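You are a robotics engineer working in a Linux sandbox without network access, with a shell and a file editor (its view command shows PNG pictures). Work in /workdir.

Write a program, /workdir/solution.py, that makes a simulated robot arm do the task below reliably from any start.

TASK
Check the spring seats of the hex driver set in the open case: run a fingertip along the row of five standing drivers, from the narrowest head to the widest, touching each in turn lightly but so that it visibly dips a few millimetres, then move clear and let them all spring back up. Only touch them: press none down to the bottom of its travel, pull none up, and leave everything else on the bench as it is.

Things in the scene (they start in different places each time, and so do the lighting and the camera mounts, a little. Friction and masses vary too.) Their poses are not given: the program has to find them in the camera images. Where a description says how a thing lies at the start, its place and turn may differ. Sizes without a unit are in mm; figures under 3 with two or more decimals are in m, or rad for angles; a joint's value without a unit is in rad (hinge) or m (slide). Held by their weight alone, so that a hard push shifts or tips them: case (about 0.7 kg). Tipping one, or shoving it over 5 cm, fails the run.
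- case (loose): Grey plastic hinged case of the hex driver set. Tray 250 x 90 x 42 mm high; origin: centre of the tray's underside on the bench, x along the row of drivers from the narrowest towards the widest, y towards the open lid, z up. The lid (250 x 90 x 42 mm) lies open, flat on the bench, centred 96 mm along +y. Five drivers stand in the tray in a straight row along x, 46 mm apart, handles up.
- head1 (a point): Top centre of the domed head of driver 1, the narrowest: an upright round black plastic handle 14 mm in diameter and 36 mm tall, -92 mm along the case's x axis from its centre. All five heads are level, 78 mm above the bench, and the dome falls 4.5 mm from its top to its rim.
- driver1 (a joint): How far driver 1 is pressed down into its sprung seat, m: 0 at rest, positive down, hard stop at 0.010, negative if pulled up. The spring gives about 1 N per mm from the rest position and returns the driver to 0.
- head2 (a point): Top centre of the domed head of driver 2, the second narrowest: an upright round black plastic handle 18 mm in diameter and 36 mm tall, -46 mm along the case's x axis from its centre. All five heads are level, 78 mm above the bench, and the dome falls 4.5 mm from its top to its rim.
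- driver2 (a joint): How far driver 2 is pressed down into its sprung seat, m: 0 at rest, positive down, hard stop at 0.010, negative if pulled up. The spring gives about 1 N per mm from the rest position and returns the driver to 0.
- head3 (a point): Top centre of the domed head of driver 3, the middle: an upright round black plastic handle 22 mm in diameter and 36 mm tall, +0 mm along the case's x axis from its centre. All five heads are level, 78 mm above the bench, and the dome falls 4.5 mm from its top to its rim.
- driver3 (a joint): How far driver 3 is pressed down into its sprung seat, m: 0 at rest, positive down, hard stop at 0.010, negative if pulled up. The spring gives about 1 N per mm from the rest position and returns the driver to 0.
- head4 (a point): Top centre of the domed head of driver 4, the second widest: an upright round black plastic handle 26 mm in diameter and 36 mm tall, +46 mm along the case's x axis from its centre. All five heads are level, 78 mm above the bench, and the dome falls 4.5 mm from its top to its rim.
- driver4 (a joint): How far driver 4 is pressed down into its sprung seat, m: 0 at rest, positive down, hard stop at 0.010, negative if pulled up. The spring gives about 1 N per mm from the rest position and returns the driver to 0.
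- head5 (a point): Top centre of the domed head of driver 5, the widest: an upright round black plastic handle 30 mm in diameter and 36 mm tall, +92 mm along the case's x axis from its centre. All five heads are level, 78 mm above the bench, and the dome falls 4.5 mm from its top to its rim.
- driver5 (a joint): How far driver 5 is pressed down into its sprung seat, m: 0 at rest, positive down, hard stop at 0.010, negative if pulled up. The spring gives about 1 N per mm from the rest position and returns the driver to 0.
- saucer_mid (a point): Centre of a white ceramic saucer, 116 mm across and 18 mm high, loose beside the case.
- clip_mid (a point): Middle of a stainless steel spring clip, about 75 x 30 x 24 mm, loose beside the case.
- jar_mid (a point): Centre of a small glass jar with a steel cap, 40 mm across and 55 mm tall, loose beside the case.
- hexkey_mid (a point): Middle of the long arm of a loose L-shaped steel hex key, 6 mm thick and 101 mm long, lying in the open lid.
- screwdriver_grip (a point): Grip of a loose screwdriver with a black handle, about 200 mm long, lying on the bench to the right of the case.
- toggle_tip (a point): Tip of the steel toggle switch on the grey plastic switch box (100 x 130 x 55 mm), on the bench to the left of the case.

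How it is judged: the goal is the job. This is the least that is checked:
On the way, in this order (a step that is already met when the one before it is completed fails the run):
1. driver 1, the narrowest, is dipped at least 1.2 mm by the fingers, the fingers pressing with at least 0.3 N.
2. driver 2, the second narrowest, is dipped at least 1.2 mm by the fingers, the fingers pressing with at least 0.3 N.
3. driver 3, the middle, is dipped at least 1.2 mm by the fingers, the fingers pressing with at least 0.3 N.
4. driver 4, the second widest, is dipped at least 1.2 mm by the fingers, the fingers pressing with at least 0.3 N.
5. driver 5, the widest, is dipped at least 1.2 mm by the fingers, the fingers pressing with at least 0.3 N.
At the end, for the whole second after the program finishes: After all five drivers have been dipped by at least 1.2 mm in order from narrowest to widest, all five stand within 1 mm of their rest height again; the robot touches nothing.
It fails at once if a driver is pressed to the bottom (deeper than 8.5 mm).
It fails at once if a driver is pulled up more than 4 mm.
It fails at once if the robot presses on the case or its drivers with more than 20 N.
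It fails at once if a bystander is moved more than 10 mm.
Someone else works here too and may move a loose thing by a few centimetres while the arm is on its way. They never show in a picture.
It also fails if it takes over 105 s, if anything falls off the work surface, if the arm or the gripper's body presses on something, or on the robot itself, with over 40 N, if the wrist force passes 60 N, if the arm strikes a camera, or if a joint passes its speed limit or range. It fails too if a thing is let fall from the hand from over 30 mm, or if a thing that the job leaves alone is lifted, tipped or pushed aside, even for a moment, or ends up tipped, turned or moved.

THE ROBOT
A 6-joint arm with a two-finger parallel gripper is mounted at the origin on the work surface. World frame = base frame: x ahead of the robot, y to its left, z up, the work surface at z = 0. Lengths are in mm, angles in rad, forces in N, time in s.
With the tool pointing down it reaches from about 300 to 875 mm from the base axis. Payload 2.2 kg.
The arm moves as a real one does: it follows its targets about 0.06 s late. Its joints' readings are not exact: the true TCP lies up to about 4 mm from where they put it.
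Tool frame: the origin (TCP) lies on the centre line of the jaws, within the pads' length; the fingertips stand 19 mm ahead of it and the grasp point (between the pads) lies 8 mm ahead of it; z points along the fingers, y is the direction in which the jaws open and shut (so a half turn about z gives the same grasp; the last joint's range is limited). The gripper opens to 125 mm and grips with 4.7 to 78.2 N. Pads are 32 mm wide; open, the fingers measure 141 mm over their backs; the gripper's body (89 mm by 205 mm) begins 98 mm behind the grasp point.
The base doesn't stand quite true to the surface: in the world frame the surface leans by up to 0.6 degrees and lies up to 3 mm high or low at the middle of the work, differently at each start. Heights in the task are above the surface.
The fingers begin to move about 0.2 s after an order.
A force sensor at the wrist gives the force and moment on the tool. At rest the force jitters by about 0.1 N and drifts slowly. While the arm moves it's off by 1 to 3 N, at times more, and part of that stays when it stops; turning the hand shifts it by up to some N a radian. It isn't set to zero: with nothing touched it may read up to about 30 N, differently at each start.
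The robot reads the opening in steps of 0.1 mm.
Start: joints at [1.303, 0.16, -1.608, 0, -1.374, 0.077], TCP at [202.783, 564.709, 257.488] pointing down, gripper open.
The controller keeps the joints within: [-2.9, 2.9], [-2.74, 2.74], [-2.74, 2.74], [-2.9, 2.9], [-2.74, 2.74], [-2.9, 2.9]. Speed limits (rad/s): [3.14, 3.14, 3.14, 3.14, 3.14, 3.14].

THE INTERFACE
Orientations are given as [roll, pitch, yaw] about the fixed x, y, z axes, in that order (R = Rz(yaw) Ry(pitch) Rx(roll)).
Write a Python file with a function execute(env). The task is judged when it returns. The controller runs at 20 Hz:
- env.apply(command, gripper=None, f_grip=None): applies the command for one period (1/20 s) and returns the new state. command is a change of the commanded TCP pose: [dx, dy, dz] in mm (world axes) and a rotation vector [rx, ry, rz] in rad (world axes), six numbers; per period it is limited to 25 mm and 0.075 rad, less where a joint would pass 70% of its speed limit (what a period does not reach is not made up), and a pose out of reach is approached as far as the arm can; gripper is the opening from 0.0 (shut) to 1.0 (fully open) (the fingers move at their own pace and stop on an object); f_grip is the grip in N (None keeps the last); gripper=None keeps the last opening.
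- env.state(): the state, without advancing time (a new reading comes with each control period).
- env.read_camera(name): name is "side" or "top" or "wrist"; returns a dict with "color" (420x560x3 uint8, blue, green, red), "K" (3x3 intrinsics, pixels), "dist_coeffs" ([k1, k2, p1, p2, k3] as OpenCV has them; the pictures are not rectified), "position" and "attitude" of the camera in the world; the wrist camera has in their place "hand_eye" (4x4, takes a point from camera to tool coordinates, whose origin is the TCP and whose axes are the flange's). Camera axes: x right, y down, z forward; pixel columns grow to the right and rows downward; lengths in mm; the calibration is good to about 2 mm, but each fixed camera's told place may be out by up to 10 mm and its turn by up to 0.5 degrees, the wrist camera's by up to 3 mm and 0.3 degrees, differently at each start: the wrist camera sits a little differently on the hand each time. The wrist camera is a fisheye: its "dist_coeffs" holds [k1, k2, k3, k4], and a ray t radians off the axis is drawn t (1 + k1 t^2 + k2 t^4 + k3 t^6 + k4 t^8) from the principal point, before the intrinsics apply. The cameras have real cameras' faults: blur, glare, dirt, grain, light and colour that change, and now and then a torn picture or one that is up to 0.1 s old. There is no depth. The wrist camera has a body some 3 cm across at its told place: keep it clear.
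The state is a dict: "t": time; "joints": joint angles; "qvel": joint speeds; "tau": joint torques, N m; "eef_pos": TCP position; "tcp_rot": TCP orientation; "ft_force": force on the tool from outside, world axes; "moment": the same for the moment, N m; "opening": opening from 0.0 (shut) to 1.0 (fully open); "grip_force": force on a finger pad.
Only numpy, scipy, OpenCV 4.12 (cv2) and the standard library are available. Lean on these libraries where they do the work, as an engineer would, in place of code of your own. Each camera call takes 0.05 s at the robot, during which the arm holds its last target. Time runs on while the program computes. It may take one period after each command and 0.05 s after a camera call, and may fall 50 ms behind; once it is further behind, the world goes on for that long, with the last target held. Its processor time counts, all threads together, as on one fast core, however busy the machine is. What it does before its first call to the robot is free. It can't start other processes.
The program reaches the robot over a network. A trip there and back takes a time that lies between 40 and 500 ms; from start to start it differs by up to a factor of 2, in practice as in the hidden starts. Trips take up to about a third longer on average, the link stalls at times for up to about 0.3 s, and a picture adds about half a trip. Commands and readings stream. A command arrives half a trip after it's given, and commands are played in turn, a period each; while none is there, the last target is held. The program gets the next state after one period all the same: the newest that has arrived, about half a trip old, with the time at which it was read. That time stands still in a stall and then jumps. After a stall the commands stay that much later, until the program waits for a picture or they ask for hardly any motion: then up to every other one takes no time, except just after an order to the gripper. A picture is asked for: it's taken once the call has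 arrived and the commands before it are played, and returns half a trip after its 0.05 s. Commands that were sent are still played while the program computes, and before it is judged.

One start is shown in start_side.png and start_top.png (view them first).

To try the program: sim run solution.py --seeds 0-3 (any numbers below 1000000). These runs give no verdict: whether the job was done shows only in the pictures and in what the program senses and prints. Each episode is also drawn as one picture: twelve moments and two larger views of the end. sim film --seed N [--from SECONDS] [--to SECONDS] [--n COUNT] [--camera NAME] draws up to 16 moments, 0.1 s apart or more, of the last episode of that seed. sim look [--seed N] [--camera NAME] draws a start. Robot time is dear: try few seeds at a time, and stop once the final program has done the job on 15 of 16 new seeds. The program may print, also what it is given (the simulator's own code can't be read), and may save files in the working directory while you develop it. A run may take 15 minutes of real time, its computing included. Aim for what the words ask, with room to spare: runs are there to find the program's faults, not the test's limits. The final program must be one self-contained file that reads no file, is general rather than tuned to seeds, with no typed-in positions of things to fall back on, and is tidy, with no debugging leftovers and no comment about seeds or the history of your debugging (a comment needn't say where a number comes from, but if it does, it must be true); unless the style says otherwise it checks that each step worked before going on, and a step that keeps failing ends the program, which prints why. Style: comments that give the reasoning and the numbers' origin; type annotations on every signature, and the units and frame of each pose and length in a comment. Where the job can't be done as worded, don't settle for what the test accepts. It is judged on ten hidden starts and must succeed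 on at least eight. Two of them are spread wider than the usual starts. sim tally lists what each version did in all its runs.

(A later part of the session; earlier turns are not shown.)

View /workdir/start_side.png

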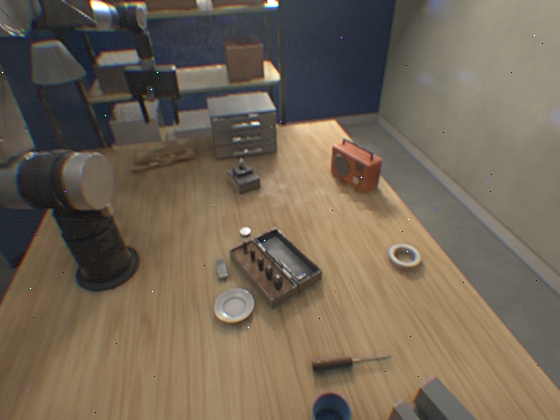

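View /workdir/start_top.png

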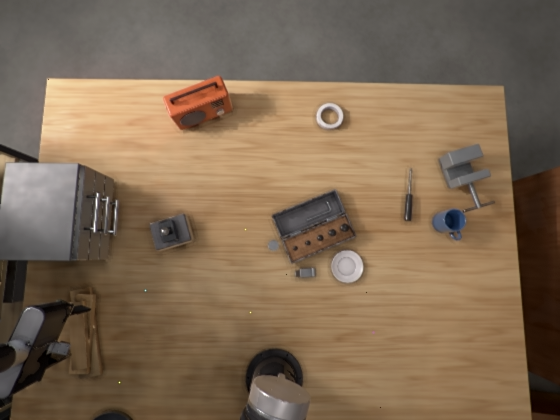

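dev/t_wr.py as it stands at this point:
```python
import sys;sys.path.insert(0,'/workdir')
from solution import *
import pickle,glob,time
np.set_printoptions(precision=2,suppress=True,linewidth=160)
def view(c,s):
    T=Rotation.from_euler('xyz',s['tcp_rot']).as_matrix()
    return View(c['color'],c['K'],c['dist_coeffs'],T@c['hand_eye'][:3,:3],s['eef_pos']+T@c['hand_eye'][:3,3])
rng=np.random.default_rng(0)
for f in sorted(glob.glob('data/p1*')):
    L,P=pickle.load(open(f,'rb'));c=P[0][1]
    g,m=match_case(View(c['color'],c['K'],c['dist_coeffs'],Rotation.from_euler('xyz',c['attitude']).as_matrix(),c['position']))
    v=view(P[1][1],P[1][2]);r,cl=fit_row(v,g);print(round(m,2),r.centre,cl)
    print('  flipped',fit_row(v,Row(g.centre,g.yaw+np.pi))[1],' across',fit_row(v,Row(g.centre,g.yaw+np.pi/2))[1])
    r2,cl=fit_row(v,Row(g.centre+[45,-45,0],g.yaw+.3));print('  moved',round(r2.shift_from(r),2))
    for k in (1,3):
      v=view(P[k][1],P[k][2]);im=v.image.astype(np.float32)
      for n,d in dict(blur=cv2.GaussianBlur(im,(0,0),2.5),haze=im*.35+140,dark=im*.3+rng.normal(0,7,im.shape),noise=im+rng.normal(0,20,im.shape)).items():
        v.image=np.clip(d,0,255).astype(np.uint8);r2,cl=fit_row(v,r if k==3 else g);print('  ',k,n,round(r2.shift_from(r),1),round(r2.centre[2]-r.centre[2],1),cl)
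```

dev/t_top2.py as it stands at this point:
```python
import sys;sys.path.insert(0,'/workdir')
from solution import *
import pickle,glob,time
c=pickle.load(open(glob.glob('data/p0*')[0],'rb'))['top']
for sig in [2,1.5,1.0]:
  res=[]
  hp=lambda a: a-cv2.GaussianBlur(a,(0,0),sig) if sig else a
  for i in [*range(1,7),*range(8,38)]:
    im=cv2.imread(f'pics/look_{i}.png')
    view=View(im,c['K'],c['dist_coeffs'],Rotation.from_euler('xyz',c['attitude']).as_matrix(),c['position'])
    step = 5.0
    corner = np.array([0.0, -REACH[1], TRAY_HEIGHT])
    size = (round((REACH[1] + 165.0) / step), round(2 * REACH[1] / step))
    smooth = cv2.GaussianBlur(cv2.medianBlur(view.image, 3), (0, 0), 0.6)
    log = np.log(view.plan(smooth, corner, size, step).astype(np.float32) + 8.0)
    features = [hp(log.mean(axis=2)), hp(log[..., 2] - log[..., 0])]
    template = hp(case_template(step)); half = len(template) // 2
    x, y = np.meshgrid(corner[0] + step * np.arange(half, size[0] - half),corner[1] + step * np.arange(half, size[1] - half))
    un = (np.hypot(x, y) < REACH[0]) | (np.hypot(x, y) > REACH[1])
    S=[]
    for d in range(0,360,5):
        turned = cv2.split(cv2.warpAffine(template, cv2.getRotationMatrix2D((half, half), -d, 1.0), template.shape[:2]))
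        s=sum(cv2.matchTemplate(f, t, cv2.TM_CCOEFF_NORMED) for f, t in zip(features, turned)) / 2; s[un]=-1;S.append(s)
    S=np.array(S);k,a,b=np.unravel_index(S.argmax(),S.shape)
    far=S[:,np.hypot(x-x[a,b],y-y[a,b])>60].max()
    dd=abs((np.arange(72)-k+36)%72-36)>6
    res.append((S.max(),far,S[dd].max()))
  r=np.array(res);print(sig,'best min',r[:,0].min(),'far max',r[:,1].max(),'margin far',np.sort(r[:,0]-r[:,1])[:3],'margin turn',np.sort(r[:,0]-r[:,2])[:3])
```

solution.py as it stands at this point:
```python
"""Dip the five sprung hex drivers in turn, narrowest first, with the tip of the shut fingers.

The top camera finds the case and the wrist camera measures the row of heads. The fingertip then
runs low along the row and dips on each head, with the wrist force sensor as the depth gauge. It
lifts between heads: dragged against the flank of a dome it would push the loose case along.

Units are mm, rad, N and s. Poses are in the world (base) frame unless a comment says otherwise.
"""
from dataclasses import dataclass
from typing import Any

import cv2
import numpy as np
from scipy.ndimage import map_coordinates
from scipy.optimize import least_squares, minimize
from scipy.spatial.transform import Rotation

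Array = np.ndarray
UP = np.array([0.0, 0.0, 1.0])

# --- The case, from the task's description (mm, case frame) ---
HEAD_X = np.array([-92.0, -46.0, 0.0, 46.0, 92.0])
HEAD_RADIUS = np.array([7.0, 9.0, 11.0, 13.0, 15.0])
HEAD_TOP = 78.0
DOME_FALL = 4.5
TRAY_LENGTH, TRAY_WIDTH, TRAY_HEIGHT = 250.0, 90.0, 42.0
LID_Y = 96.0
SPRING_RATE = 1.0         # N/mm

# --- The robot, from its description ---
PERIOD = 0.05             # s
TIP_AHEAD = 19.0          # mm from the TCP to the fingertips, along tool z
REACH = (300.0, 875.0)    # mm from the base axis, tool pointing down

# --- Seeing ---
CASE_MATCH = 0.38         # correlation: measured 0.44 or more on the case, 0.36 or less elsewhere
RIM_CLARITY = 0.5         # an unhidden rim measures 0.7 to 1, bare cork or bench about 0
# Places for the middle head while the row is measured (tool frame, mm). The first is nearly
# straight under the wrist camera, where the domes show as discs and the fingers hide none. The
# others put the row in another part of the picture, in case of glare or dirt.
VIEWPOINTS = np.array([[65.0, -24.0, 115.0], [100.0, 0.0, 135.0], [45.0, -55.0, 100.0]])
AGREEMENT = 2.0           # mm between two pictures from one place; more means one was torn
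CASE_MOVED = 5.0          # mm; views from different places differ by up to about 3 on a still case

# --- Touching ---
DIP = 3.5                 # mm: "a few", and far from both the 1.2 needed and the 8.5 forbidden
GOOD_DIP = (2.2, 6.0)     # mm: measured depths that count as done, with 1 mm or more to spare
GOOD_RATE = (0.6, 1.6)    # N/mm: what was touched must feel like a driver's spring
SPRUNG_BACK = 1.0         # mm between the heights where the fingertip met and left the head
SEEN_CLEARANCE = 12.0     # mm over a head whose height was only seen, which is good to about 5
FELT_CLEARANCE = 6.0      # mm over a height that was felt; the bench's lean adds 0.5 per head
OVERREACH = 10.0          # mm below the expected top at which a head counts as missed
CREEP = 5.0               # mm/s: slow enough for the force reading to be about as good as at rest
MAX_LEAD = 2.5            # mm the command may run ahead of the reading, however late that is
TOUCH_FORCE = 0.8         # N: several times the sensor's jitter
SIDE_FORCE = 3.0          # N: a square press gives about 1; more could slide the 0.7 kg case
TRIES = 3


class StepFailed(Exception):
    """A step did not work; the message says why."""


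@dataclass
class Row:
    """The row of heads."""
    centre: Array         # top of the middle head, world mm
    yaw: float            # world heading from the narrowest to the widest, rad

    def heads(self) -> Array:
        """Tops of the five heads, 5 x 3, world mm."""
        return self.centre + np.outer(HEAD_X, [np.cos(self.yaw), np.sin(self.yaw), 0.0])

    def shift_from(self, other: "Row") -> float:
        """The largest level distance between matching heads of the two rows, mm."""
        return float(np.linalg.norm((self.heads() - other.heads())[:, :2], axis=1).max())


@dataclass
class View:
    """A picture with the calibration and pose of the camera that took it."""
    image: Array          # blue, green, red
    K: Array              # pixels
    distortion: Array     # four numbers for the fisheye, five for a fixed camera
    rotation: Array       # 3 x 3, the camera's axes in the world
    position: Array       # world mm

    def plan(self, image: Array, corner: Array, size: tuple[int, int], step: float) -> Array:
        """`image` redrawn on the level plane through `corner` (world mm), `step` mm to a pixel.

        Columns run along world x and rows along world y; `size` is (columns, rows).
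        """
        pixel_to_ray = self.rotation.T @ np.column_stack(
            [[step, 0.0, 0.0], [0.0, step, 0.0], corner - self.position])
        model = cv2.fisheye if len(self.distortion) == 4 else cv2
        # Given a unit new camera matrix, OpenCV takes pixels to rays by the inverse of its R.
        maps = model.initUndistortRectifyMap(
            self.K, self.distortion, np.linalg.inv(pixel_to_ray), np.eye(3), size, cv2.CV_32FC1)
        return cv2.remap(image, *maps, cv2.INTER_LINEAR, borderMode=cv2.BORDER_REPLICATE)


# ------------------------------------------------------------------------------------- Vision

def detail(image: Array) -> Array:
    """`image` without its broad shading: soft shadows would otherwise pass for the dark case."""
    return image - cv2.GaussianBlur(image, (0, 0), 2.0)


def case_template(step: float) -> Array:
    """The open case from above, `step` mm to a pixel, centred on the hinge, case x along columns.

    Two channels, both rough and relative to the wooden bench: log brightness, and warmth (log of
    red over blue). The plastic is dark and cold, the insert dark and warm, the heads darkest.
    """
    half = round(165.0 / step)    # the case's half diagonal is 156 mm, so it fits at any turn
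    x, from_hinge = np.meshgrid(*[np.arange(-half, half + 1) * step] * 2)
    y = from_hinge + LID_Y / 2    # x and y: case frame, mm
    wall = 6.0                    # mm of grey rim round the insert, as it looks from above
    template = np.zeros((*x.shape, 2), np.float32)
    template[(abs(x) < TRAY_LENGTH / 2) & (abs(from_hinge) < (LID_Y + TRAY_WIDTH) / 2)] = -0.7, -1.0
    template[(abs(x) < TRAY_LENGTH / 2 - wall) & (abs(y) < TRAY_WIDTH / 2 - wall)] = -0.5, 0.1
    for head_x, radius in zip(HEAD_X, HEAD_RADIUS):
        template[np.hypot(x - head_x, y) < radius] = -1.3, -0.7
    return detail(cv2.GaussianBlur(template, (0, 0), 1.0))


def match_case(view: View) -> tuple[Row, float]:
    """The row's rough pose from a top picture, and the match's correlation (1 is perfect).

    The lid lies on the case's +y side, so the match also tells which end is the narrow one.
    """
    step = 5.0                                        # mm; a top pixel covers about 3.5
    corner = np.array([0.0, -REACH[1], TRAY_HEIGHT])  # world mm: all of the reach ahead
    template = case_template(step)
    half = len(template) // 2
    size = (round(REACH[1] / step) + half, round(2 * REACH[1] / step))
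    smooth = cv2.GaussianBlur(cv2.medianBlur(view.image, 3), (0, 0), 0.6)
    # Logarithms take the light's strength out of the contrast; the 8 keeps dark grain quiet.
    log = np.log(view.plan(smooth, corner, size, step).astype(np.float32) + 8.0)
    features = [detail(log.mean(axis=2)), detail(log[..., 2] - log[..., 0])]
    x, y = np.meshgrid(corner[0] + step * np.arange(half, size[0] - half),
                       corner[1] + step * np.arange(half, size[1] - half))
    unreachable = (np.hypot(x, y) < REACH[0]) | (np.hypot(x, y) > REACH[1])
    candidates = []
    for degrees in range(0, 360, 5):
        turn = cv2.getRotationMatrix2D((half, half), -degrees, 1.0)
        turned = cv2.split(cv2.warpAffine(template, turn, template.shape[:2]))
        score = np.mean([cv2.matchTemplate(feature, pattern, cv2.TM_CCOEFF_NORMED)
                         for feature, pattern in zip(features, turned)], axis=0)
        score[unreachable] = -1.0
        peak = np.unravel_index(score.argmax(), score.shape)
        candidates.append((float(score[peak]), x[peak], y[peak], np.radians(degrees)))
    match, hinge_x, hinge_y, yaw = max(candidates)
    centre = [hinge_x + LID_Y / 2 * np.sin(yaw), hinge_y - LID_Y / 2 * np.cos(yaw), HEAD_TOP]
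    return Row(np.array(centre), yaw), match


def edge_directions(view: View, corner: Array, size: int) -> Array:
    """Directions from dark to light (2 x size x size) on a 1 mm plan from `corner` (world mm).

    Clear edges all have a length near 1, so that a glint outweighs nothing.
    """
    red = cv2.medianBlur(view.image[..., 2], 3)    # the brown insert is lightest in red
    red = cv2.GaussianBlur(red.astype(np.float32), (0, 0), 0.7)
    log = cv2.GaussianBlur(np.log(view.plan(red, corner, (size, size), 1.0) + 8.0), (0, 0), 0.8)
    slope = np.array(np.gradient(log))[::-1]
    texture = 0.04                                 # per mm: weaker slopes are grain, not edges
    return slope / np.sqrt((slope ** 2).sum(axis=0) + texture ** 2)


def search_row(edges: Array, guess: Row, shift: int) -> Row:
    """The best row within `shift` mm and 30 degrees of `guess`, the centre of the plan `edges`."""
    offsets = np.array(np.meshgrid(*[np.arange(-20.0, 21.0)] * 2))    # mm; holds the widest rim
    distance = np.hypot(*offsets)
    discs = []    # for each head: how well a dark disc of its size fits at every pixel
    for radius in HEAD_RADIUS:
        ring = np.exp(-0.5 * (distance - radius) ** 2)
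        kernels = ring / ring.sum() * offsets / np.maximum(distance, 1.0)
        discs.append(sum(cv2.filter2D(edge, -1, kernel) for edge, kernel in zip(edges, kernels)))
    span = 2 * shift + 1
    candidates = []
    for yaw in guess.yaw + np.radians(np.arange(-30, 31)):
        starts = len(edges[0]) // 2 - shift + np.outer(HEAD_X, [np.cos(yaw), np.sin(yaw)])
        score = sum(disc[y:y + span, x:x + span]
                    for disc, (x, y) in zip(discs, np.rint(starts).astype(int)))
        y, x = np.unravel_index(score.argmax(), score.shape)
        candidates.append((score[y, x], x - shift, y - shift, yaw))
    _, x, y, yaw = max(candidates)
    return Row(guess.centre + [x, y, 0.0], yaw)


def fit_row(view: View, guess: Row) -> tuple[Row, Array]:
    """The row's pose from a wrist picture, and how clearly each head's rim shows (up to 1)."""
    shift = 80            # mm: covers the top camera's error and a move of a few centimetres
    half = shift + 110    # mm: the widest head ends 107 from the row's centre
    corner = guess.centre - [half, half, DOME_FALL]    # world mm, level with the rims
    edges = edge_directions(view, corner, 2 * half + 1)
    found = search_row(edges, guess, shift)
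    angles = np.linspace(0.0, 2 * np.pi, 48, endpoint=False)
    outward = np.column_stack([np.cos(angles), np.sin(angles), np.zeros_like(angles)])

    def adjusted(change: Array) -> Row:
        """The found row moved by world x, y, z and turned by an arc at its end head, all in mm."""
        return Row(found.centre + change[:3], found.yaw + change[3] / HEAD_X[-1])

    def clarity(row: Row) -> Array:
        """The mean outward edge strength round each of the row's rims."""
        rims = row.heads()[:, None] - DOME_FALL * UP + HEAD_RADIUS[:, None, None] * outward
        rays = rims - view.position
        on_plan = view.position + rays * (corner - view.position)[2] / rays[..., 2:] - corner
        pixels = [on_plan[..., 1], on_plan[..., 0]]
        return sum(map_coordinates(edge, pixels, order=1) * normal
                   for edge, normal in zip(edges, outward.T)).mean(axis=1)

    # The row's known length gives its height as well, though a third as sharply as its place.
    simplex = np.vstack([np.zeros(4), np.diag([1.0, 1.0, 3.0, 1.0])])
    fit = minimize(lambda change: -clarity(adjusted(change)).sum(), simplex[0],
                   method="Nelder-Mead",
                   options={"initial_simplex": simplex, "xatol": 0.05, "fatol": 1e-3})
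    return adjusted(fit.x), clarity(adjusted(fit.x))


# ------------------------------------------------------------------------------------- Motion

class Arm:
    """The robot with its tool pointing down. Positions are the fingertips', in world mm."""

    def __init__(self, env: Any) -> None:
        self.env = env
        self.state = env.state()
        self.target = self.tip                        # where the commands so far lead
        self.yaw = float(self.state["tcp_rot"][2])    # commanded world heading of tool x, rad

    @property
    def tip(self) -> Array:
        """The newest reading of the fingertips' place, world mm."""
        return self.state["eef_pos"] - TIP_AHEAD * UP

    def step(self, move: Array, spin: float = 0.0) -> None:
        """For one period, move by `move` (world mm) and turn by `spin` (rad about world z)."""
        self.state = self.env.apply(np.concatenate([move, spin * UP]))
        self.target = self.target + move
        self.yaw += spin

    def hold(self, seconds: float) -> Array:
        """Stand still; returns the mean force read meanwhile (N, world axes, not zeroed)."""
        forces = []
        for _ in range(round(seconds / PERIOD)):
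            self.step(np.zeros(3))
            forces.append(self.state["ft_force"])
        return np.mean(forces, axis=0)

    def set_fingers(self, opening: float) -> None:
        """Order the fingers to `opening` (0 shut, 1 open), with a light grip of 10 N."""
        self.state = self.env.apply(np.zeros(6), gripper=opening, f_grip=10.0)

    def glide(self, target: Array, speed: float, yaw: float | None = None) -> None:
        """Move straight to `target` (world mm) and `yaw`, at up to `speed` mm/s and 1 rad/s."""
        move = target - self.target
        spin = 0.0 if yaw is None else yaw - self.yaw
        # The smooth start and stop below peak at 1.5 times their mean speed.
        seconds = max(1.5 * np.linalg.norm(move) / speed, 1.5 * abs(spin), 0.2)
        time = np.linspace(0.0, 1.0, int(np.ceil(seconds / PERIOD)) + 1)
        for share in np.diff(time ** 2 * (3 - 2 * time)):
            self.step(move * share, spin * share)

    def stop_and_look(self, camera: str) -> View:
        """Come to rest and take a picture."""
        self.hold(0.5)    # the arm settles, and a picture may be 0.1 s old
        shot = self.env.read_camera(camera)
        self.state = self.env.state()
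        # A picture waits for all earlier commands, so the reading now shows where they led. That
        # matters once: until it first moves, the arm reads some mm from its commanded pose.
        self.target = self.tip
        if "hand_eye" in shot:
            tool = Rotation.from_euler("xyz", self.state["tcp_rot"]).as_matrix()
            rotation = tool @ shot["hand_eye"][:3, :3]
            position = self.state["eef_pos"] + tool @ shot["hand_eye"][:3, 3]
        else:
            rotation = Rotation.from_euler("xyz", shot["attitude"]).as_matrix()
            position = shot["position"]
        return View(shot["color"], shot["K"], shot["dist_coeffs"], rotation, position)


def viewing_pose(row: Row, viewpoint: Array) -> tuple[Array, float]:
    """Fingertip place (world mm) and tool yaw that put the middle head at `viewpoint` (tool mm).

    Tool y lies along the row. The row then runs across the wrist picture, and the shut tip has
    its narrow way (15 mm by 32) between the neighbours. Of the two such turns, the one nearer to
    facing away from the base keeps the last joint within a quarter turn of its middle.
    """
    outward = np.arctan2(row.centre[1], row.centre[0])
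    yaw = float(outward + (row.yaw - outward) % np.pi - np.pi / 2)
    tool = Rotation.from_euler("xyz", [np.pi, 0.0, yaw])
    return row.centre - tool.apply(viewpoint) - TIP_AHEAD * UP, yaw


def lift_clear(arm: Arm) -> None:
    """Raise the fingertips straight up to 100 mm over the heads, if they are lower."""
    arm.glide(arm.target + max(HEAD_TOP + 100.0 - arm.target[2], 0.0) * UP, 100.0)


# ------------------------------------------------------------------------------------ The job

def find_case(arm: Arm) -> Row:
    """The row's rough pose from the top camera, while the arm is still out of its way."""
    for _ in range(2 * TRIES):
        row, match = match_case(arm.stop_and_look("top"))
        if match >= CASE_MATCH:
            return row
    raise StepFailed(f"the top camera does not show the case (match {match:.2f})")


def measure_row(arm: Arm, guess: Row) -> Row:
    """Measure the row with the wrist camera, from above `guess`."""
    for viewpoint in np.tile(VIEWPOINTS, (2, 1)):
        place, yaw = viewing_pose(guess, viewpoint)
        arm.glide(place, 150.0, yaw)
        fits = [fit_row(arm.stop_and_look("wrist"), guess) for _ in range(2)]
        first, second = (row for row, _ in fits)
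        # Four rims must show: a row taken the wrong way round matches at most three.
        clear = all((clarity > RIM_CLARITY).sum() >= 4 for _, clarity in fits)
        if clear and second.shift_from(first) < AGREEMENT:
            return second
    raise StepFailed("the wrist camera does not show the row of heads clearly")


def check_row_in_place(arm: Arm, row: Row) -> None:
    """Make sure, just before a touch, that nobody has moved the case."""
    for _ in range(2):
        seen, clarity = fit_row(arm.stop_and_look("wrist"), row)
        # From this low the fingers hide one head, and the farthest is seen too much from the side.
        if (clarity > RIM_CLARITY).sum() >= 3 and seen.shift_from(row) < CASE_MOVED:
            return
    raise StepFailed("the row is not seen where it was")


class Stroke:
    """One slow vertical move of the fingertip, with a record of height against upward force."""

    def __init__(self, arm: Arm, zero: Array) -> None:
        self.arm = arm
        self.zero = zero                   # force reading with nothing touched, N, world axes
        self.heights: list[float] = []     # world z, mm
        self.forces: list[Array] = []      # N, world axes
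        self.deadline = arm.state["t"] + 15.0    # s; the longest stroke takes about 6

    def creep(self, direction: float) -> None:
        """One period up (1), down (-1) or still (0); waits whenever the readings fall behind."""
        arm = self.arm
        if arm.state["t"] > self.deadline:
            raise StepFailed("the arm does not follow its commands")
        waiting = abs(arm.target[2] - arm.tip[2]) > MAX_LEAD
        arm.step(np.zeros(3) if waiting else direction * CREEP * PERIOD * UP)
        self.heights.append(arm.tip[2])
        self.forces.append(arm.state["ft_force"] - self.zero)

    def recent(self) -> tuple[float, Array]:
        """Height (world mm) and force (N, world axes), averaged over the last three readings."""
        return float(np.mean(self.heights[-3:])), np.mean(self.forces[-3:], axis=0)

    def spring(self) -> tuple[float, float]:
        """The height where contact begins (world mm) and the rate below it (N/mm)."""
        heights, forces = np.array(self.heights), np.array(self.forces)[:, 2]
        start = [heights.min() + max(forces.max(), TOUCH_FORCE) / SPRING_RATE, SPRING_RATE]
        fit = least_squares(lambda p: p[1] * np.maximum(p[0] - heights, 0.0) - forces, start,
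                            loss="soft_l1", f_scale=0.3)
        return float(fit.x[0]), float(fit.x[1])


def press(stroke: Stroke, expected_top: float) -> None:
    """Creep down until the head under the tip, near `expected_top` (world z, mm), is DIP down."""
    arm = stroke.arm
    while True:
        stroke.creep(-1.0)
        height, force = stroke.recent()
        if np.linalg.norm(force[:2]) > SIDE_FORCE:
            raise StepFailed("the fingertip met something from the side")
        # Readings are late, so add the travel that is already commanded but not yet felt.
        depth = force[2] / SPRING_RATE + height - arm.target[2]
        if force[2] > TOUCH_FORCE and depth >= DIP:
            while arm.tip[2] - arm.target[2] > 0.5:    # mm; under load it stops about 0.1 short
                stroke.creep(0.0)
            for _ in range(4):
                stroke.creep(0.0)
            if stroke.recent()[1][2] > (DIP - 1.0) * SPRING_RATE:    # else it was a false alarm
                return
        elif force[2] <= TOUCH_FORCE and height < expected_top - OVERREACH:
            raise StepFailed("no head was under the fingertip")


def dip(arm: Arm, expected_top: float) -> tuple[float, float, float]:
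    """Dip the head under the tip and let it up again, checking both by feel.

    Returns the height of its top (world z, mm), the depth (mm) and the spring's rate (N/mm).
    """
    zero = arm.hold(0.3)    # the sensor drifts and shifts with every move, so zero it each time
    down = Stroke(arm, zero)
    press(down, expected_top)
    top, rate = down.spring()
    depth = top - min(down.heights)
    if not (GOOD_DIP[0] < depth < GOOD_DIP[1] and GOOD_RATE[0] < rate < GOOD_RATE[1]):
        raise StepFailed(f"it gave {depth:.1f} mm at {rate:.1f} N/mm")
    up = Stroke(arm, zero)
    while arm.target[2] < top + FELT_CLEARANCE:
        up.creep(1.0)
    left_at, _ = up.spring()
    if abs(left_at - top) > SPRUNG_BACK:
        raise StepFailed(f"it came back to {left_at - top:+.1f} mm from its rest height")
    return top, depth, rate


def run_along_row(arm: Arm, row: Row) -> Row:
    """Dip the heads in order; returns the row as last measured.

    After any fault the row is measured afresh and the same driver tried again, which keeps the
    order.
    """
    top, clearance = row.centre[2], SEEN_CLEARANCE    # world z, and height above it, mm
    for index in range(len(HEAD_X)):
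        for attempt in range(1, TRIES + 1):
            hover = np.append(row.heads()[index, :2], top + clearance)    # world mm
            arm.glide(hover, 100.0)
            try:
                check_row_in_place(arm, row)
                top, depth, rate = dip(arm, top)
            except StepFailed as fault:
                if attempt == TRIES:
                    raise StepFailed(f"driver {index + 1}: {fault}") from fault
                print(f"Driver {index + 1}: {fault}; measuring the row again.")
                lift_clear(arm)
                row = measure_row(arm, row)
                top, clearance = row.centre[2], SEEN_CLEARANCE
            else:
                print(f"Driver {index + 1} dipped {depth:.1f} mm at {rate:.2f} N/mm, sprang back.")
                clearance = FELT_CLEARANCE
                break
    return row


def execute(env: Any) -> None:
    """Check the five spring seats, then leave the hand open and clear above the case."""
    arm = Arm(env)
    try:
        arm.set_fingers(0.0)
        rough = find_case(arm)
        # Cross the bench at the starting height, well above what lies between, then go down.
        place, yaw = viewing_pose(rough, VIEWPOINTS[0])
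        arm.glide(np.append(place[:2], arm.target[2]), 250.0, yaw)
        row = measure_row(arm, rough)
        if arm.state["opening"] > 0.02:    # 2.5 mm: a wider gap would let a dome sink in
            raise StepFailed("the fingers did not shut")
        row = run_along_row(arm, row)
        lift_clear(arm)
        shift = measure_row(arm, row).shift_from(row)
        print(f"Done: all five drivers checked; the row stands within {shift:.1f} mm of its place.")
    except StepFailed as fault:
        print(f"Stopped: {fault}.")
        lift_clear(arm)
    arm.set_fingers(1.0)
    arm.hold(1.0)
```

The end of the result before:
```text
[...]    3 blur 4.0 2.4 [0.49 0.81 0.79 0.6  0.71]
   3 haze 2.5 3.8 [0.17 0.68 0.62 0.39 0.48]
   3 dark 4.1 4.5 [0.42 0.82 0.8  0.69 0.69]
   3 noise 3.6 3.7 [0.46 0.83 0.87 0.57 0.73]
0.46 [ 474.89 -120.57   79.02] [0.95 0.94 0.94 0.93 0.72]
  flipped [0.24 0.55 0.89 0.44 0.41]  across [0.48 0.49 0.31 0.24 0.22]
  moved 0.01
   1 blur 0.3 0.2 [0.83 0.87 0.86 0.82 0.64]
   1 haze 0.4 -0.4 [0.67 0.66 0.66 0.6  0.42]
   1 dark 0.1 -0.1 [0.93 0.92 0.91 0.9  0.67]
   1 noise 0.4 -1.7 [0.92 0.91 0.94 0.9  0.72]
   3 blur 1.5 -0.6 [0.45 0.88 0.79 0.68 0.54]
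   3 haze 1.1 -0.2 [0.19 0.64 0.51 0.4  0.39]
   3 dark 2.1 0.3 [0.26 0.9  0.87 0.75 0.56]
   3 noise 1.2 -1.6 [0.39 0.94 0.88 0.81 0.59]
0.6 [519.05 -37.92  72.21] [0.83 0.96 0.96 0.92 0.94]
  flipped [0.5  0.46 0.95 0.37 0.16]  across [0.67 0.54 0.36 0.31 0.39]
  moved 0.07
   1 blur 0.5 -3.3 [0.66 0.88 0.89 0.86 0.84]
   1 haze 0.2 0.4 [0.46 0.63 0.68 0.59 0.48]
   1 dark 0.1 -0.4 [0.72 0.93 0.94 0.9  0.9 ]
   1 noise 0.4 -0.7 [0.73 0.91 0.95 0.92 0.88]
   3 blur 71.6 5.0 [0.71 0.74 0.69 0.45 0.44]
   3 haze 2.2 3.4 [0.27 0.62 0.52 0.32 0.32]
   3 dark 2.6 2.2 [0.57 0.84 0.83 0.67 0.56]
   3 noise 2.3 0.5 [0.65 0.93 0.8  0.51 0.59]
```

```bash
cd /workdir; cp solution.py dev/v1.py; python3 - <<'E'
s=open('solution.py').read()
a=s.index("    texture = 0.04"); b=s.index("\n\n\ndef search_row")
s=s[:a]+'''    strength = np.hypot(*slope)
    # Slopes well below the picture's own strong edges are grain, however hazy the picture is.
    grain = 0.4 * np.percentile(strength, 95)
    return slope / np.hypot(strength, grain + 1e-6)'''+s[b:]
open('solution.py','w').write(s)
E
python3 dev/t_wr.py
```

```text
0.52 [ 469.97 -102.92   74.58] [0.95 0.97 0.96 0.95 0.92]
  flipped [0.43 0.48 0.88 0.36 0.19]  across [0.45 0.49 0.14 0.52 0.68]
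  moved 0.03
   1 blur 0.2 -0.1 [0.89 0.97 0.96 0.95 0.9 ]
   1 haze 0.0 0.0 [0.95 0.97 0.96 0.95 0.91]
   1 dark 0.3 -0.6 [0.92 0.94 0.94 0.93 0.85]
   1 noise 0.1 -0.3 [0.93 0.95 0.92 0.93 0.84]
   3 blur 1.3 -2.0 [0.49 0.91 0.86 0.64 0.69]
   3 haze 1.6 0.4 [0.38 0.94 0.89 0.66 0.64]
   3 dark 1.5 0.1 [0.3  0.89 0.84 0.61 0.73]
   3 noise 3.9 3.9 [0.53 0.88 0.87 0.65 0.59]
0.53 [554.87  12.89  77.04] [0.72 0.93 0.89 0.92 0.89]
  flipped [0.41 0.47 0.51 0.75 0.18]  across [ 0.61  0.2   0.89  0.35 -0.01]
  moved 0.02
   1 blur 1.1 -0.9 [0.72 0.88 0.85 0.84 0.8 ]
   1 haze 0.0 0.3 [0.67 0.91 0.87 0.9  0.83]
   1 dark 0.4 1.3 [0.75 0.83 0.76 0.86 0.77]
   1 noise 0.1 -0.1 [0.65 0.82 0.83 0.85 0.82]
   3 blur 2.8 0.4 [0.39 0.94 0.84 0.56 0.64]
   3 haze 2.8 3.2 [0.33 0.93 0.86 0.57 0.62]
   3 dark 2.6 -0.1 [0.28 0.89 0.68 0.56 0.52]
   3 noise 2.0 1.4 [0.29 0.93 0.75 0.48 0.53]
0.57 [ 527.43 -157.13   76.13] [0.9  0.97 0.97 0.94 0.95]
  flipped [0.54 0.56 0.86 0.31 0.31]  across [ 0.5   0.44 -0.2   0.85  0.35]
  moved 0.02
   1 blur 0.3 -1.2 [0.82 0.94 0.95 0.93 0.92]
   1 haze 0.0 0.0 [0.89 0.97 0.97 0.94 0.95]
   1 dark 0.1 -0.8 [0.81 0.94 0.94 0.94 0.91]
   1 noise 0.2 -0.2 [0.88 0.95 0.96 0.93 0.93]
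   3 blur 3.9 2.2 [0.49 0.81 0.79 0.61 0.72]
   3 haze 3.7 4.2 [0.37 0.83 0.84 0.63 0.71]
   3 dark 4.1 4.5 [0.4  0.8  0.78 0.65 0.67]
   3 noise 3.1 3.7 [0.34 0.84 0.84 0.54 0.69]
0.46 [ 474.9  -120.57   79.  ] [0.95 0.94 0.95 0.93 0.72]
  flipped [0.25 0.55 0.89 0.45 0.41]  across [0.48 0.5  0.31 0.24 0.22]
  moved 0.01
   1 blur 0.6 1.9 [0.9  0.93 0.93 0.9  0.72]
   1 haze 0.0 0.0 [0.95 0.94 0.96 0.94 0.71]
   1 dark 0.1 -0.0 [0.94 0.93 0.93 0.92 0.68]
   1 noise 0.4 -1.5 [0.93 0.91 0.94 0.9  0.72]
   3 blur 1.6 -0.2 [0.5  0.91 0.83 0.73 0.57]
   3 haze 1.8 -0.0 [0.46 0.94 0.88 0.82 0.63]
   3 dark 2.5 -0.7 [0.31 0.87 0.87 0.76 0.55]
   3 noise 1.2 -1.5 [0.38 0.94 0.86 0.8  0.58]
0.6 [519.05 -37.95  72.28] [0.81 0.95 0.95 0.91 0.92]
  flipped [0.46 0.46 0.94 0.35 0.16]  across [0.64 0.52 0.33 0.29 0.37]
  moved 0.05
   1 blur 0.5 -3.7 [0.67 0.89 0.91 0.88 0.86]
   1 haze 0.0 0.1 [0.78 0.95 0.96 0.91 0.9 ]
   1 dark 0.1 -0.4 [0.7  0.92 0.93 0.89 0.88]
   1 noise 0.3 -0.6 [0.7  0.88 0.92 0.89 0.85]
   3 blur 1.8 -0.9 [0.51 0.84 0.7  0.54 0.49]
   3 haze 2.1 2.1 [0.46 0.89 0.81 0.58 0.5 ]
   3 dark 2.6 2.1 [0.53 0.81 0.79 0.64 0.54]
   3 noise 2.0 0.9 [0.56 0.88 0.73 0.45 0.53]
```

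```bash
cd /workdir; python3 - <<'E'
s=open('solution.py').read()
def rep(a,b):
    global s
    assert s.count(a)==1,a
    s=s.replace(a,b)
rep('''RIM_CLARITY = 0.5         # an unhidden rim measures 0.7 to 1, bare cork or bench about 0
''','''CLEAR_RIM = 0.65          # from above, rims measure 0.7 to 1; a wrong fit reaches that on one
OBLIQUE_RIM = 0.5         # from low down, the dark side of its handle hides part of each rim
HEIGHT_DOUBT = 14.0       # mm: the stated errors of bench (4), arm (4) and camera (6) together
''')
rep('''        # Four rims must show: a row taken the wrong way round matches at most three.
        clear = all((clarity > RIM_CLARITY).sum() >= 4 for _, clarity in fits)
        if clear and second.shift_from(first) < AGREEMENT:
''','''        # Four rims of five allow for one glint, and rule out a row taken the wrong way round.
        believable = all((clarity > CLEAR_RIM).sum() >= 4
                         and abs(row.centre[2] - HEAD_TOP) < HEIGHT_DOUBT for row, clarity in fits)
        if believable and second.shift_from(first) < AGREEMENT:
''')
rep("(clarity > RIM_CLARITY).sum() >= 3","(clarity > OBLIQUE_RIM).sum() >= 3")
rep('''    for index in range(len(HEAD_X)):
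''','''    for index in range(len(HEAD_X)):
        confirmed = False    # whether a fresh, clear view from above has found the row unmoved
''')
rep('''                check_row_in_place(arm, row)
                top''','''                if confirmed:
                    arm.hold(1.5)    # s: the glide must be over before the force is zeroed
                else:
                    check_row_in_place(arm, row)
                top''')
rep('''                row = measure_row(arm, row)
                top, clearance''','''                before, row = row, measure_row(arm, row)
                confirmed = row.shift_from(before) < CASE_MOVED
                top, clearance''')
open('solution.py','w').write(s)
E
cat > dev/mk.sh <<'E'
cat solution.py dev/rec.py > dev/recorded.py
cat >> dev/recorded.py <<'F'
_ex=execute;_fit=fit_row;_mc=match_case;_sp=Stroke.spring
np.set_printoptions(precision=2,suppress=True)
def fit_row(v,g):
    r,c=_fit(v,g);print('   fit',r.centre,round(r.shift_from(g),1),c);return r,c
def match_case(v):
    r,m=_mc(v);print('   top',r.centre,round(r.yaw,2),round(m,2));return r,m
def _s(s):
    r=_sp(s);print('   spring',np.array(r),'side',np.linalg.norm(np.array(s.forces)[:,:2],axis=1).max().round(1));return r
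Stroke.spring=_s
def execute(env):
    e=Rec(env)
    try:_ex(e)
    finally:e.save('r')
F
E
sh dev/mk.sh; sim run dev/recorded.py --seeds 20-23
```

```text
seed 20: ran (51.38 s, 0.78 s of it while the program computed)
  peaks (forces smoothed over 0.04 s; joint_speed as a share of its limit): {'wrist_N': 3.7, 'joint_speed': 0.18}
  printed:
       top [585.85 -81.77  78.  ] 0.7 0.54
       fit [580.03 -74.59  78.16] 11.5 [0.94 0.96 0.95 0.93 0.63]
       fit [580.05 -74.64  78.04] 11.5 [0.94 0.96 0.95 0.92 0.63]
       fit [581.15 -74.69  79.89] 1.4 [0.4  0.95 0.93 0.84 0.55]
       spring [79.13  0.97] side 1.1
       spring [79.28  0.93] side 1.5
    Driver 1 dipped 3.7 mm at 0.97 N/mm, sprang back.
       fit [581.56 -73.62  78.29] 2.0 [0.91 0.39 0.96 0.88 0.64]
       spring [79.32  0.92] side 1.1
       spring [79.3   0.93] side 1.6
    Driver 2 dipped 3.8 mm at 0.92 N/mm, sprang back.
       fit [581.24 -74.34  79.22] 1.7 [0.85 0.95 0.26 0.9  0.53]
       spring [79.8   0.87] side 1.0
       spring [79.58  0.95] side 1.6
    Driver 3 dipped 3.8 mm at 0.87 N/mm, sprang back.
       fit [580.97 -74.46  80.01] 1.4 [0.72 0.89 0.94 0.58 0.62]
       spring [79.82  0.94] side 1.2
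       spring [79.71  0.96] side 1.5
    Driver 4 dipped 3.8 mm at 0.94 N/mm, sprang back.
       fit [582.01 -74.19  81.62] 2.3 [0.71 0.83 0.89 0.93 0.65]
       spring [80.23  0.9 ] side 1.0
       spring [80.06  0.92] side 1.8
    Driver 5 dipped 4.0 mm at 0.90 N/mm, sprang back.
       fit [580.13 -74.69  78.6 ] 0.2 [0.94 0.96 0.96 0.92 0.63]
       fit [580.11 -74.7   78.54] 0.2 [0.94 0.95 0.96 0.92 0.63]
    Done: all five drivers checked; the row stands within 0.2 mm of its place.
    /workdir/data/r_1799214306444.pkl
seed 21: ran (48.71 s, 0.77 s of it while the program computed)
  peaks (forces smoothed over 0.04 s; joint_speed as a share of its limit): {'wrist_N': 3.7, 'joint_speed': 0.19}
  printed:
       top [524.89 -33.58  78.  ] 4.36 0.55
       fit [512.41 -42.6   78.68] 15.7 [0.92 0.95 0.94 0.96 0.89]
       fit [512.46 -42.6   78.68] 15.6 [0.91 0.95 0.94 0.95 0.9 ]
       fit [513.42 -41.38  81.43] 1.7 [0.4  0.96 0.87 0.72 0.6 ]
       spring [79.74  0.98] side 1.1
       spring [79.63  0.99] side 1.4
    Driver 1 dipped 3.7 mm at 0.98 N/mm, sprang back.
       fit [513.77 -40.93  81.18] 2.2 [0.95 0.42 0.97 0.88 0.85]
       spring [80.4   0.93] side 0.9
       spring [80.35  0.92] side 1.2
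    Driver 2 dipped 3.8 mm at 0.93 N/mm, sprang back.
       fit [513.23 -41.2   79.41] 1.6 [0.81 0.97 0.31 0.96 0.87]
       spring [80.92  0.84] side 1.0
       spring [80.43  1.  ] side 1.2
    Driver 3 dipped 3.8 mm at 0.84 N/mm, sprang back.
       fit [512.72 -40.83  77.15] 1.8 [0.67 0.94 0.96 0.28 0.95]
       spring [81.39  0.95] side 1.2
       spring [81.07  1.  ] side 1.4
    Driver 4 dipped 3.8 mm at 0.95 N/mm, sprang back.
       fit [514.08 -41.39  80.37] 2.1 [0.71 0.94 0.94 0.95 0.54]
       spring [81.49  0.94] side 1.2
       spring [81.38  0.94] side 1.4
    Driver 5 dipped 3.6 mm at 0.94 N/mm, sprang back.
       fit [512.44 -42.74  78.11] 0.2 [0.83 0.94 0.93 0.94 0.91]
       fit [512.52 -42.65  78.18] 0.2 [0.83 0.94 0.93 0.94 0.9 ]
    Done: all five drivers checked; the row stands within 0.2 mm of its place.
    /workdir/data/r_1799214303933.pkl
seed 22: ran (49.68 s, 0.76 s of it while the program computed)
  peaks (forces smoothed over 0.04 s; joint_speed as a share of its limit): {'wrist_N': 3.93, 'joint_speed': 0.23}
  printed:
       top [ 441.36 -157.42   78.  ] 1.31 0.58
       fit [ 442.17 -151.49   78.99] 6.2 [0.93 0.95 0.95 0.92 0.66]
       fit [ 442.21 -151.65   78.45] 6.0 [0.94 0.95 0.96 0.94 0.64]
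       fit [ 443.17 -151.19   75.12] 1.2 [0.45 0.95 0.94 0.9  0.58]
       spring [77.82  0.94] side 1.1
       spring [77.62  0.99] side 1.4
    Driver 1 dipped 3.8 mm at 0.94 N/mm, sprang back.
       fit [ 442.68 -151.28   74.6 ] 1.3 [0.91 0.35 0.96 0.9  0.53]
       spring [77.75  0.92] side 0.9
       spring [77.58  1.  ] side 1.2
    Driver 2 dipped 3.8 mm at 0.92 N/mm, sprang back.
       fit [ 444.22 -151.96   78.04] 3.0 [0.83 0.93 0.5  0.94 0.4 ]
       spring [77.33  0.96] side 0.8
       spring [76.98  1.06] side 1.6
    Driver 3 dipped 3.6 mm at 0.96 N/mm, sprang back.
       fit [ 442.96 -152.35   76.21] 1.9 [0.74 0.88 0.94 0.69 0.59]
       spring [77.63  0.98] side 1.4
       spring [77.46  0.98] side 1.5
    Driver 4 dipped 3.8 mm at 0.98 N/mm, sprang back.
       fit [ 444.04 -151.44   78.29] 2.8 [0.7  0.81 0.86 0.93 0.71]
       spring [77.32  1.  ] side 0.9
       spring [77.4   0.98] side 1.4
    Driver 5 dipped 3.5 mm at 1.00 N/mm, sprang back.
       fit [ 442.28 -151.66   78.11] 0.1 [0.94 0.95 0.96 0.93 0.64]
       fit [ 442.25 -151.58   79.26] 0.1 [0.93 0.95 0.95 0.92 0.66]
    Done: all five drivers checked; the row stands within 0.1 mm of its place.
    /workdir/data/r_1799214304513.pkl
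seed 23: ran (54.36 s, 0.76 s of it while the program computed)
  peaks (forces smoothed over 0.04 s; joint_speed as a share of its limit): {'wrist_N': 3.88, 'joint_speed': 0.17}
  printed:
       top [663.64 -57.58  78.  ] 4.45 0.44
       fit [659.31 -48.59  81.13] 11.1 [0.85 0.97 0.96 0.95 0.9 ]
       fit [658.89 -48.53  81.08] 11.4 [0.86 0.97 0.97 0.95 0.92]
       fit [658.89 -48.48  81.93] 0.2 [0.64 0.95 0.88 0.7  0.55]
       spring [81.02  0.88] side 1.0
       spring [80.82  0.94] side 1.5
    Driver 1 dipped 3.5 mm at 0.88 N/mm, sprang back.
       fit [659.86 -47.02  83.06] 1.8 [0.94 0.4  0.95 0.87 0.82]
       spring [81.18  0.96] side 1.0
       spring [81.16  0.95] side 1.6
    Driver 2 dipped 3.5 mm at 0.96 N/mm, sprang back.
       fit [659.76 -47.19  82.37] 1.7 [0.84 0.96 0.24 0.96 0.85]
       spring [81.49  0.96] side 1.0
       spring [81.35  0.98] side 1.4
    Driver 3 dipped 3.8 mm at 0.96 N/mm, sprang back.
       fit [660.12 -47.26  81.62] 1.9 [0.65 0.94 0.95 0.5  0.96]
       spring [81.76  0.98] side 1.1
       spring [81.88  0.95] side 1.5
    Driver 4 dipped 3.7 mm at 0.98 N/mm, sprang back.
       fit [660.94 -47.18  82.72] 2.5 [0.77 0.93 0.94 0.96 0.57]
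       spring [82.35  0.88] side 1.0
       spring [81.85  0.99] side 1.7
    Driver 5 dipped 3.5 mm at 0.88 N/mm, sprang back.
       fit [658.9  -49.08  81.11] 0.5 [0.83 0.97 0.97 0.96 0.93]
       fit [658.96 -48.77  81.07] 0.3 [0.82 0.97 0.97 0.96 0.91]
    Done: all five drivers checked; the row stands within 0.3 mm of its place.
    /workdir/data/r_1799214308723.pkl
seed 20 drawn, picture: /workdir/pics/film_10_20.png
seed 21 drawn, picture: /workdir/pics/film_10_21.png
seed 22 drawn, picture: /workdir/pics/film_10_22.png
seed 23 drawn, picture: /workdir/pics/film_10_23.png
4 run
```

```bash
cd /workdir; python3 -c "
import pickle,numpy as np
L,P=pickle.load(open('data/r_1799214303933.pkl','rb'))
t=np.array([s['t'] for c,s in L]);z=np.array([s['eef_pos'][2] for c,s in L])
m=z<z.min()+2.5;print(t[m])"; sim film --seed 21 --from 10 --to 43 --n 16 --camera wrist
```

View /workdir/pics/film_10_22.png

```text
[13.75   13.7917 13.85   13.9    13.95   13.9917 14.05   14.1    14.15
 14.2    14.25   14.3    14.35   14.4    14.45   14.5    14.55   14.6
 14.65   14.7    14.75   14.7917 14.85   14.9    14.95   15.     15.05
 15.1    15.15   15.2    15.2417 15.3    15.35   15.4    20.2417 20.2917
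 20.3333 20.3917 20.4417 20.4833 20.5417 20.5833 20.6417 20.6917 20.7333
 20.7917 20.8417 20.8917 20.9333 20.9917 21.0333 21.0917 21.1417 21.1917
 21.2417 21.2917 21.3417 21.3833 21.4333 21.4917 21.5333 21.5917 21.6417
 26.675  26.7333 26.775  26.8333 26.8833 26.925  26.9833 27.0333 27.0833
 27.1333 27.1833 27.2333 27.275  27.3333 27.375  27.4333 27.4833 27.5333
 27.5833 27.6333 27.6833 27.7333 27.7833 27.8333 33.1667 33.2167 33.2667
 33.3167 33.3667 33.4083 33.4667 33.5167 33.5667 33.6167 33.6667 33.7083
 33.7667 33.8167 33.8667 33.9167 33.9667 34.0167 34.0667 39.6    39.65
 39.6917 39.75   39.8    39.8417 39.9    39.95   40.     40.0417 40.0917
 40.15   40.1917 40.2417 40.3    40.35   40.3917]
picture: /workdir/pics/part_0_21.png
```

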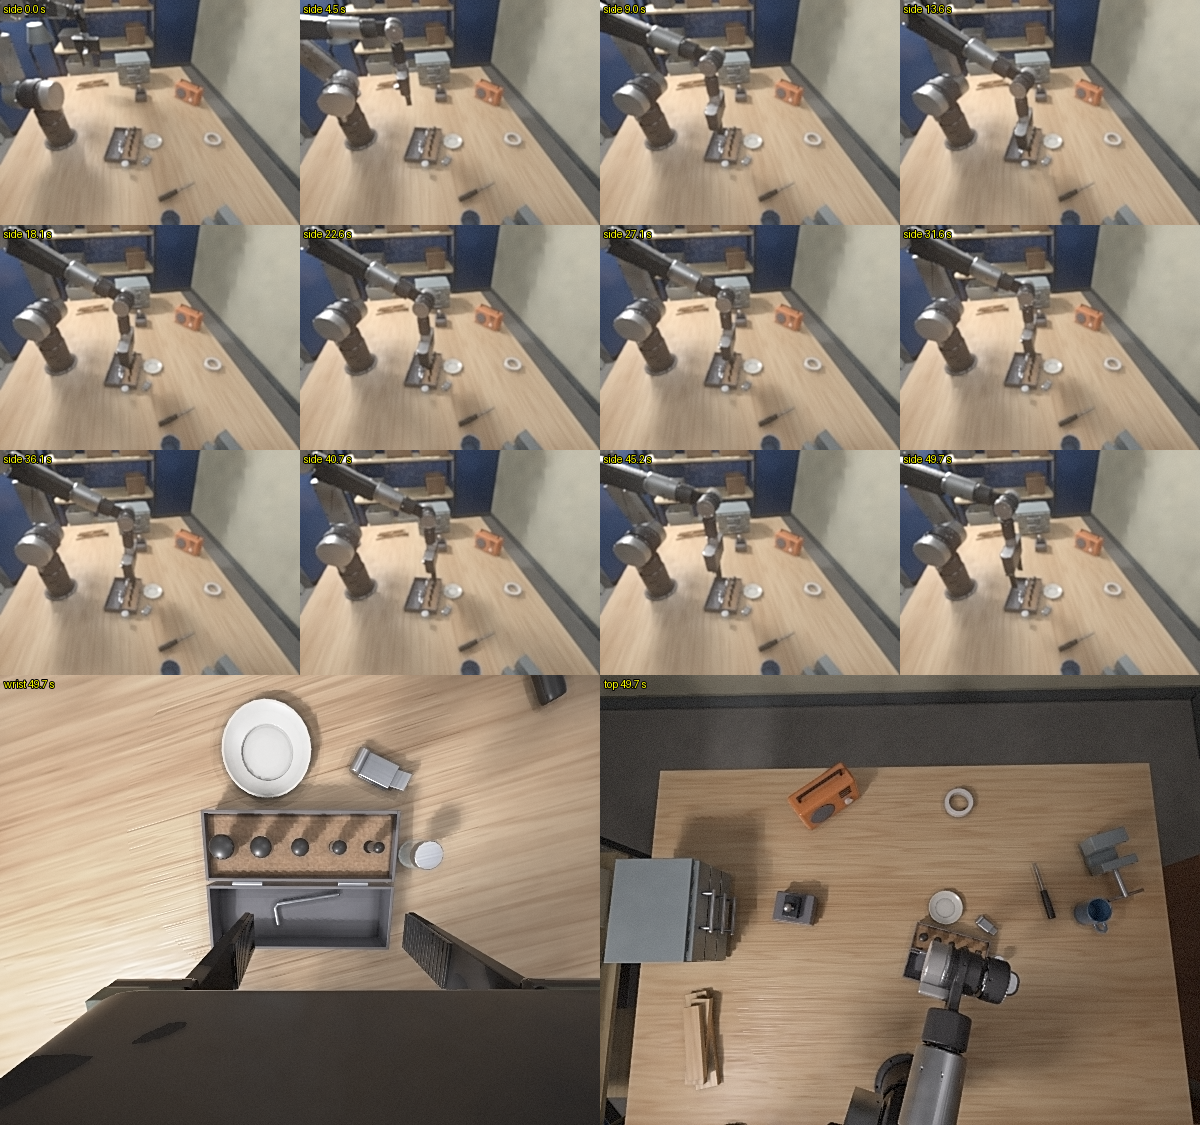

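View /workdir/pics/part_0_21.png

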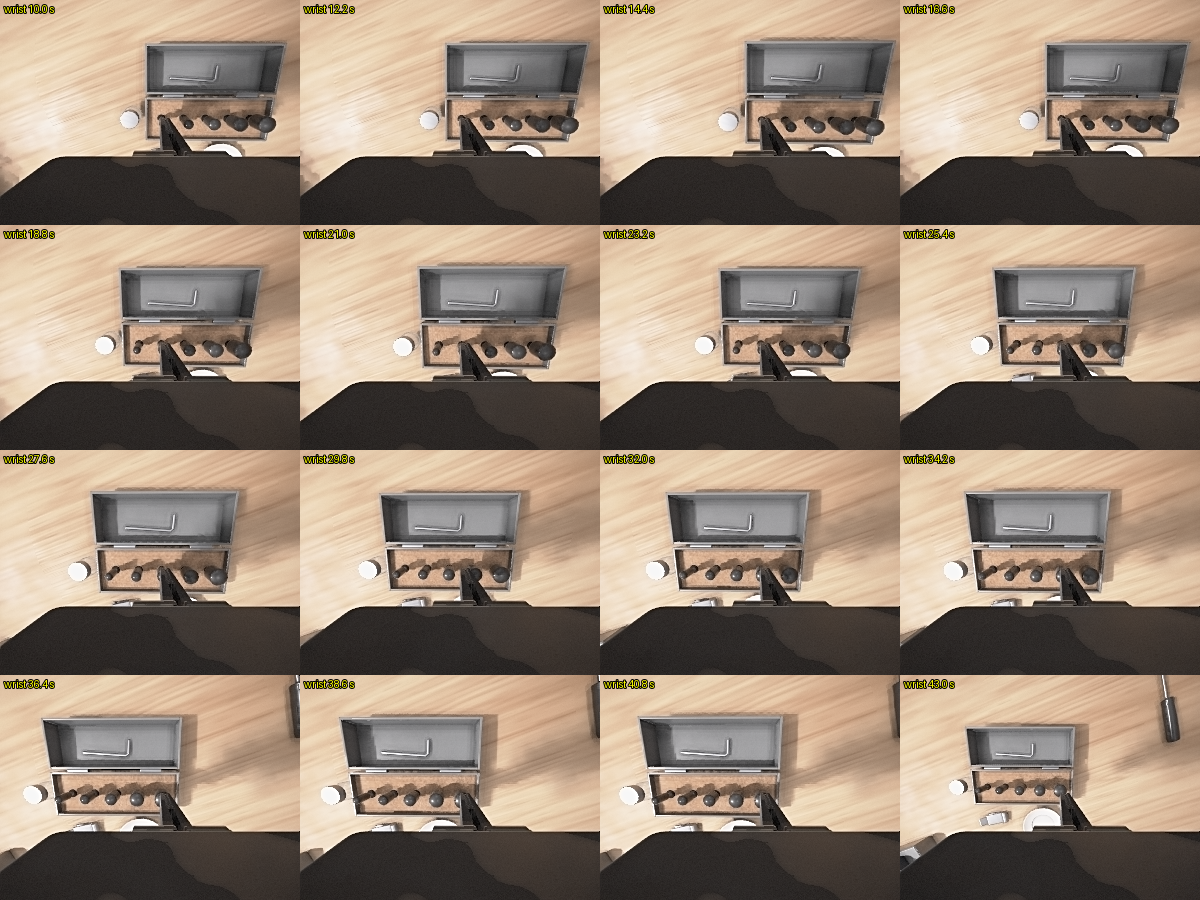

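```bash
cd /workdir; for s in $(seq 100 159); do sim look --seed $s --camera top; done | tail -1
sed -e 's/for sig in .*/for sig in [2]:/' -e 's/for i in \[\*range(1,7),\*range(8,38)\]/for i in range(38,98)/' dev/t_top2.py > dev/t_top3.py; echo "  print(r[r[:,0].argsort()][:8].round(2), np.sort(r[:,1])[-5:])" >> dev/t_top3.py; python3 dev/t_top3.py
```

```bash
cd /workdir; cp dev/recorded.py dev/inject.py; cat >> dev/inject.py <<'E'
# first measurement wrong by 30 mm (as if the case moved); later a false alarm and a missed head
_m=measure_row;_c=check_row_in_place;_d=dip;N={'m':0,'c':0,'d':0}
def measure_row(a,g):
    r=_m(a,g);N['m']+=1
    return Row(r.centre+[22,-20,0],r.yaw+0.1) if N['m']==1 else r
def check_row_in_place(a,r):
    N['c']+=1
    if N['c']==3: raise StepFailed('injected false alarm')
    _c(a,r)
def dip(a,t):
    N['d']+=1
    if N['d']==3:
        a.glide(a.target+36*np.array([np.cos(a.yaw),np.sin(a.yaw),0]),100);a.hold(1.5)
    return _d(a,t)
E
sim run dev/inject.py --seeds 30 | grep -v spring
```

```text
picture: /workdir/pics/look_97.png
2 best min 0.385565 far max 0.3371288 margin far [0.09290224 0.11022484 0.14114228] margin turn [0.09290224 0.11022484 0.14114228]
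[[0.39 0.24 0.24]
 [0.4  0.23 0.23]
 [0.4  0.21 0.21]
 [0.41 0.22 0.22]
 [0.41 0.25 0.25]
 [0.41 0.26 0.23]
 [0.42 0.28 0.28]
 [0.42 0.33 0.33]] [0.31727374 0.31844556 0.3191905  0.32916707 0.3371288 ]
```

```text
seed 30: ran (81.96 s, 1.21 s of it while the program computed)
  peaks (forces smoothed over 0.04 s; joint_speed as a share of its limit): {'wrist_N': 3.75, 'joint_speed': 0.18}
  printed:
       top [517.53 -59.32  78.  ] 0.61 0.51
       fit [525.   -53.64  80.51] 9.4 [0.92 0.91 0.76 0.69 0.46]
       fit [524.69 -53.76  79.82] 9.1 [0.9  0.91 0.76 0.68 0.45]
       fit [525.32 -50.13  70.65] 41.9 [0.2  0.81 0.85 0.85 0.65]
       fit [525.09 -51.24  72.3 ] 41.5 [0.18 0.87 0.87 0.82 0.69]
    Driver 1: the row is not seen where it was; measuring the row again.
       fit [525.21 -53.71  80.55] 38.5 [0.85 0.92 0.8  0.68 0.48]
       fit [525.2  -53.54  80.54] 38.7 [0.86 0.92 0.77 0.7  0.48]
       fit [524.25 -52.61  73.86] 2.3 [0.18 0.93 0.9  0.79 0.64]
    Driver 1 dipped 3.7 mm at 0.96 N/mm, sprang back.
    Driver 2: injected false alarm; measuring the row again.
       fit [524.89 -53.64  80.19] 0.4 [0.89 0.93 0.76 0.68 0.49]
       fit [524.99 -53.59  80.7 ] 0.3 [0.89 0.92 0.78 0.69 0.49]
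    Driver 2 dipped 3.7 mm at 0.99 N/mm, sprang back.
       fit [526.43 -53.76  78.33] 1.6 [0.79 0.94 0.4  0.74 0.43]
    Driver 3: no head was under the fingertip; measuring the row again.
       fit [524.96 -53.62  80.37] 0.1 [0.91 0.92 0.78 0.67 0.47]
       fit [524.88 -53.63  80.53] 0.2 [0.9  0.92 0.79 0.66 0.5 ]
    Driver 3 dipped 3.3 mm at 0.95 N/mm, sprang back.
       fit [524.44 -53.08  74.31] 1.0 [0.76 0.87 0.96 0.64 0.52]
    Driver 4 dipped 3.7 mm at 0.93 N/mm, sprang back.
       fit [524.96 -52.73  75.39] 1.0 [0.81 0.75 0.84 0.96 0.59]
    Driver 5 dipped 3.7 mm at 1.00 N/mm, sprang back.
       fit [524.89 -53.67  80.23] 0.1 [0.9  0.91 0.78 0.69 0.47]
       fit [524.89 -53.65  80.8 ] 0.2 [0.88 0.9  0.77 0.66 0.48]
    Done: all five drivers checked; the row stands within 0.2 mm of its place.
    /workdir/data/r_1799214489061.pkl
seed 30 drawn, picture: /workdir/pics/film_11_30.png
1 run
```

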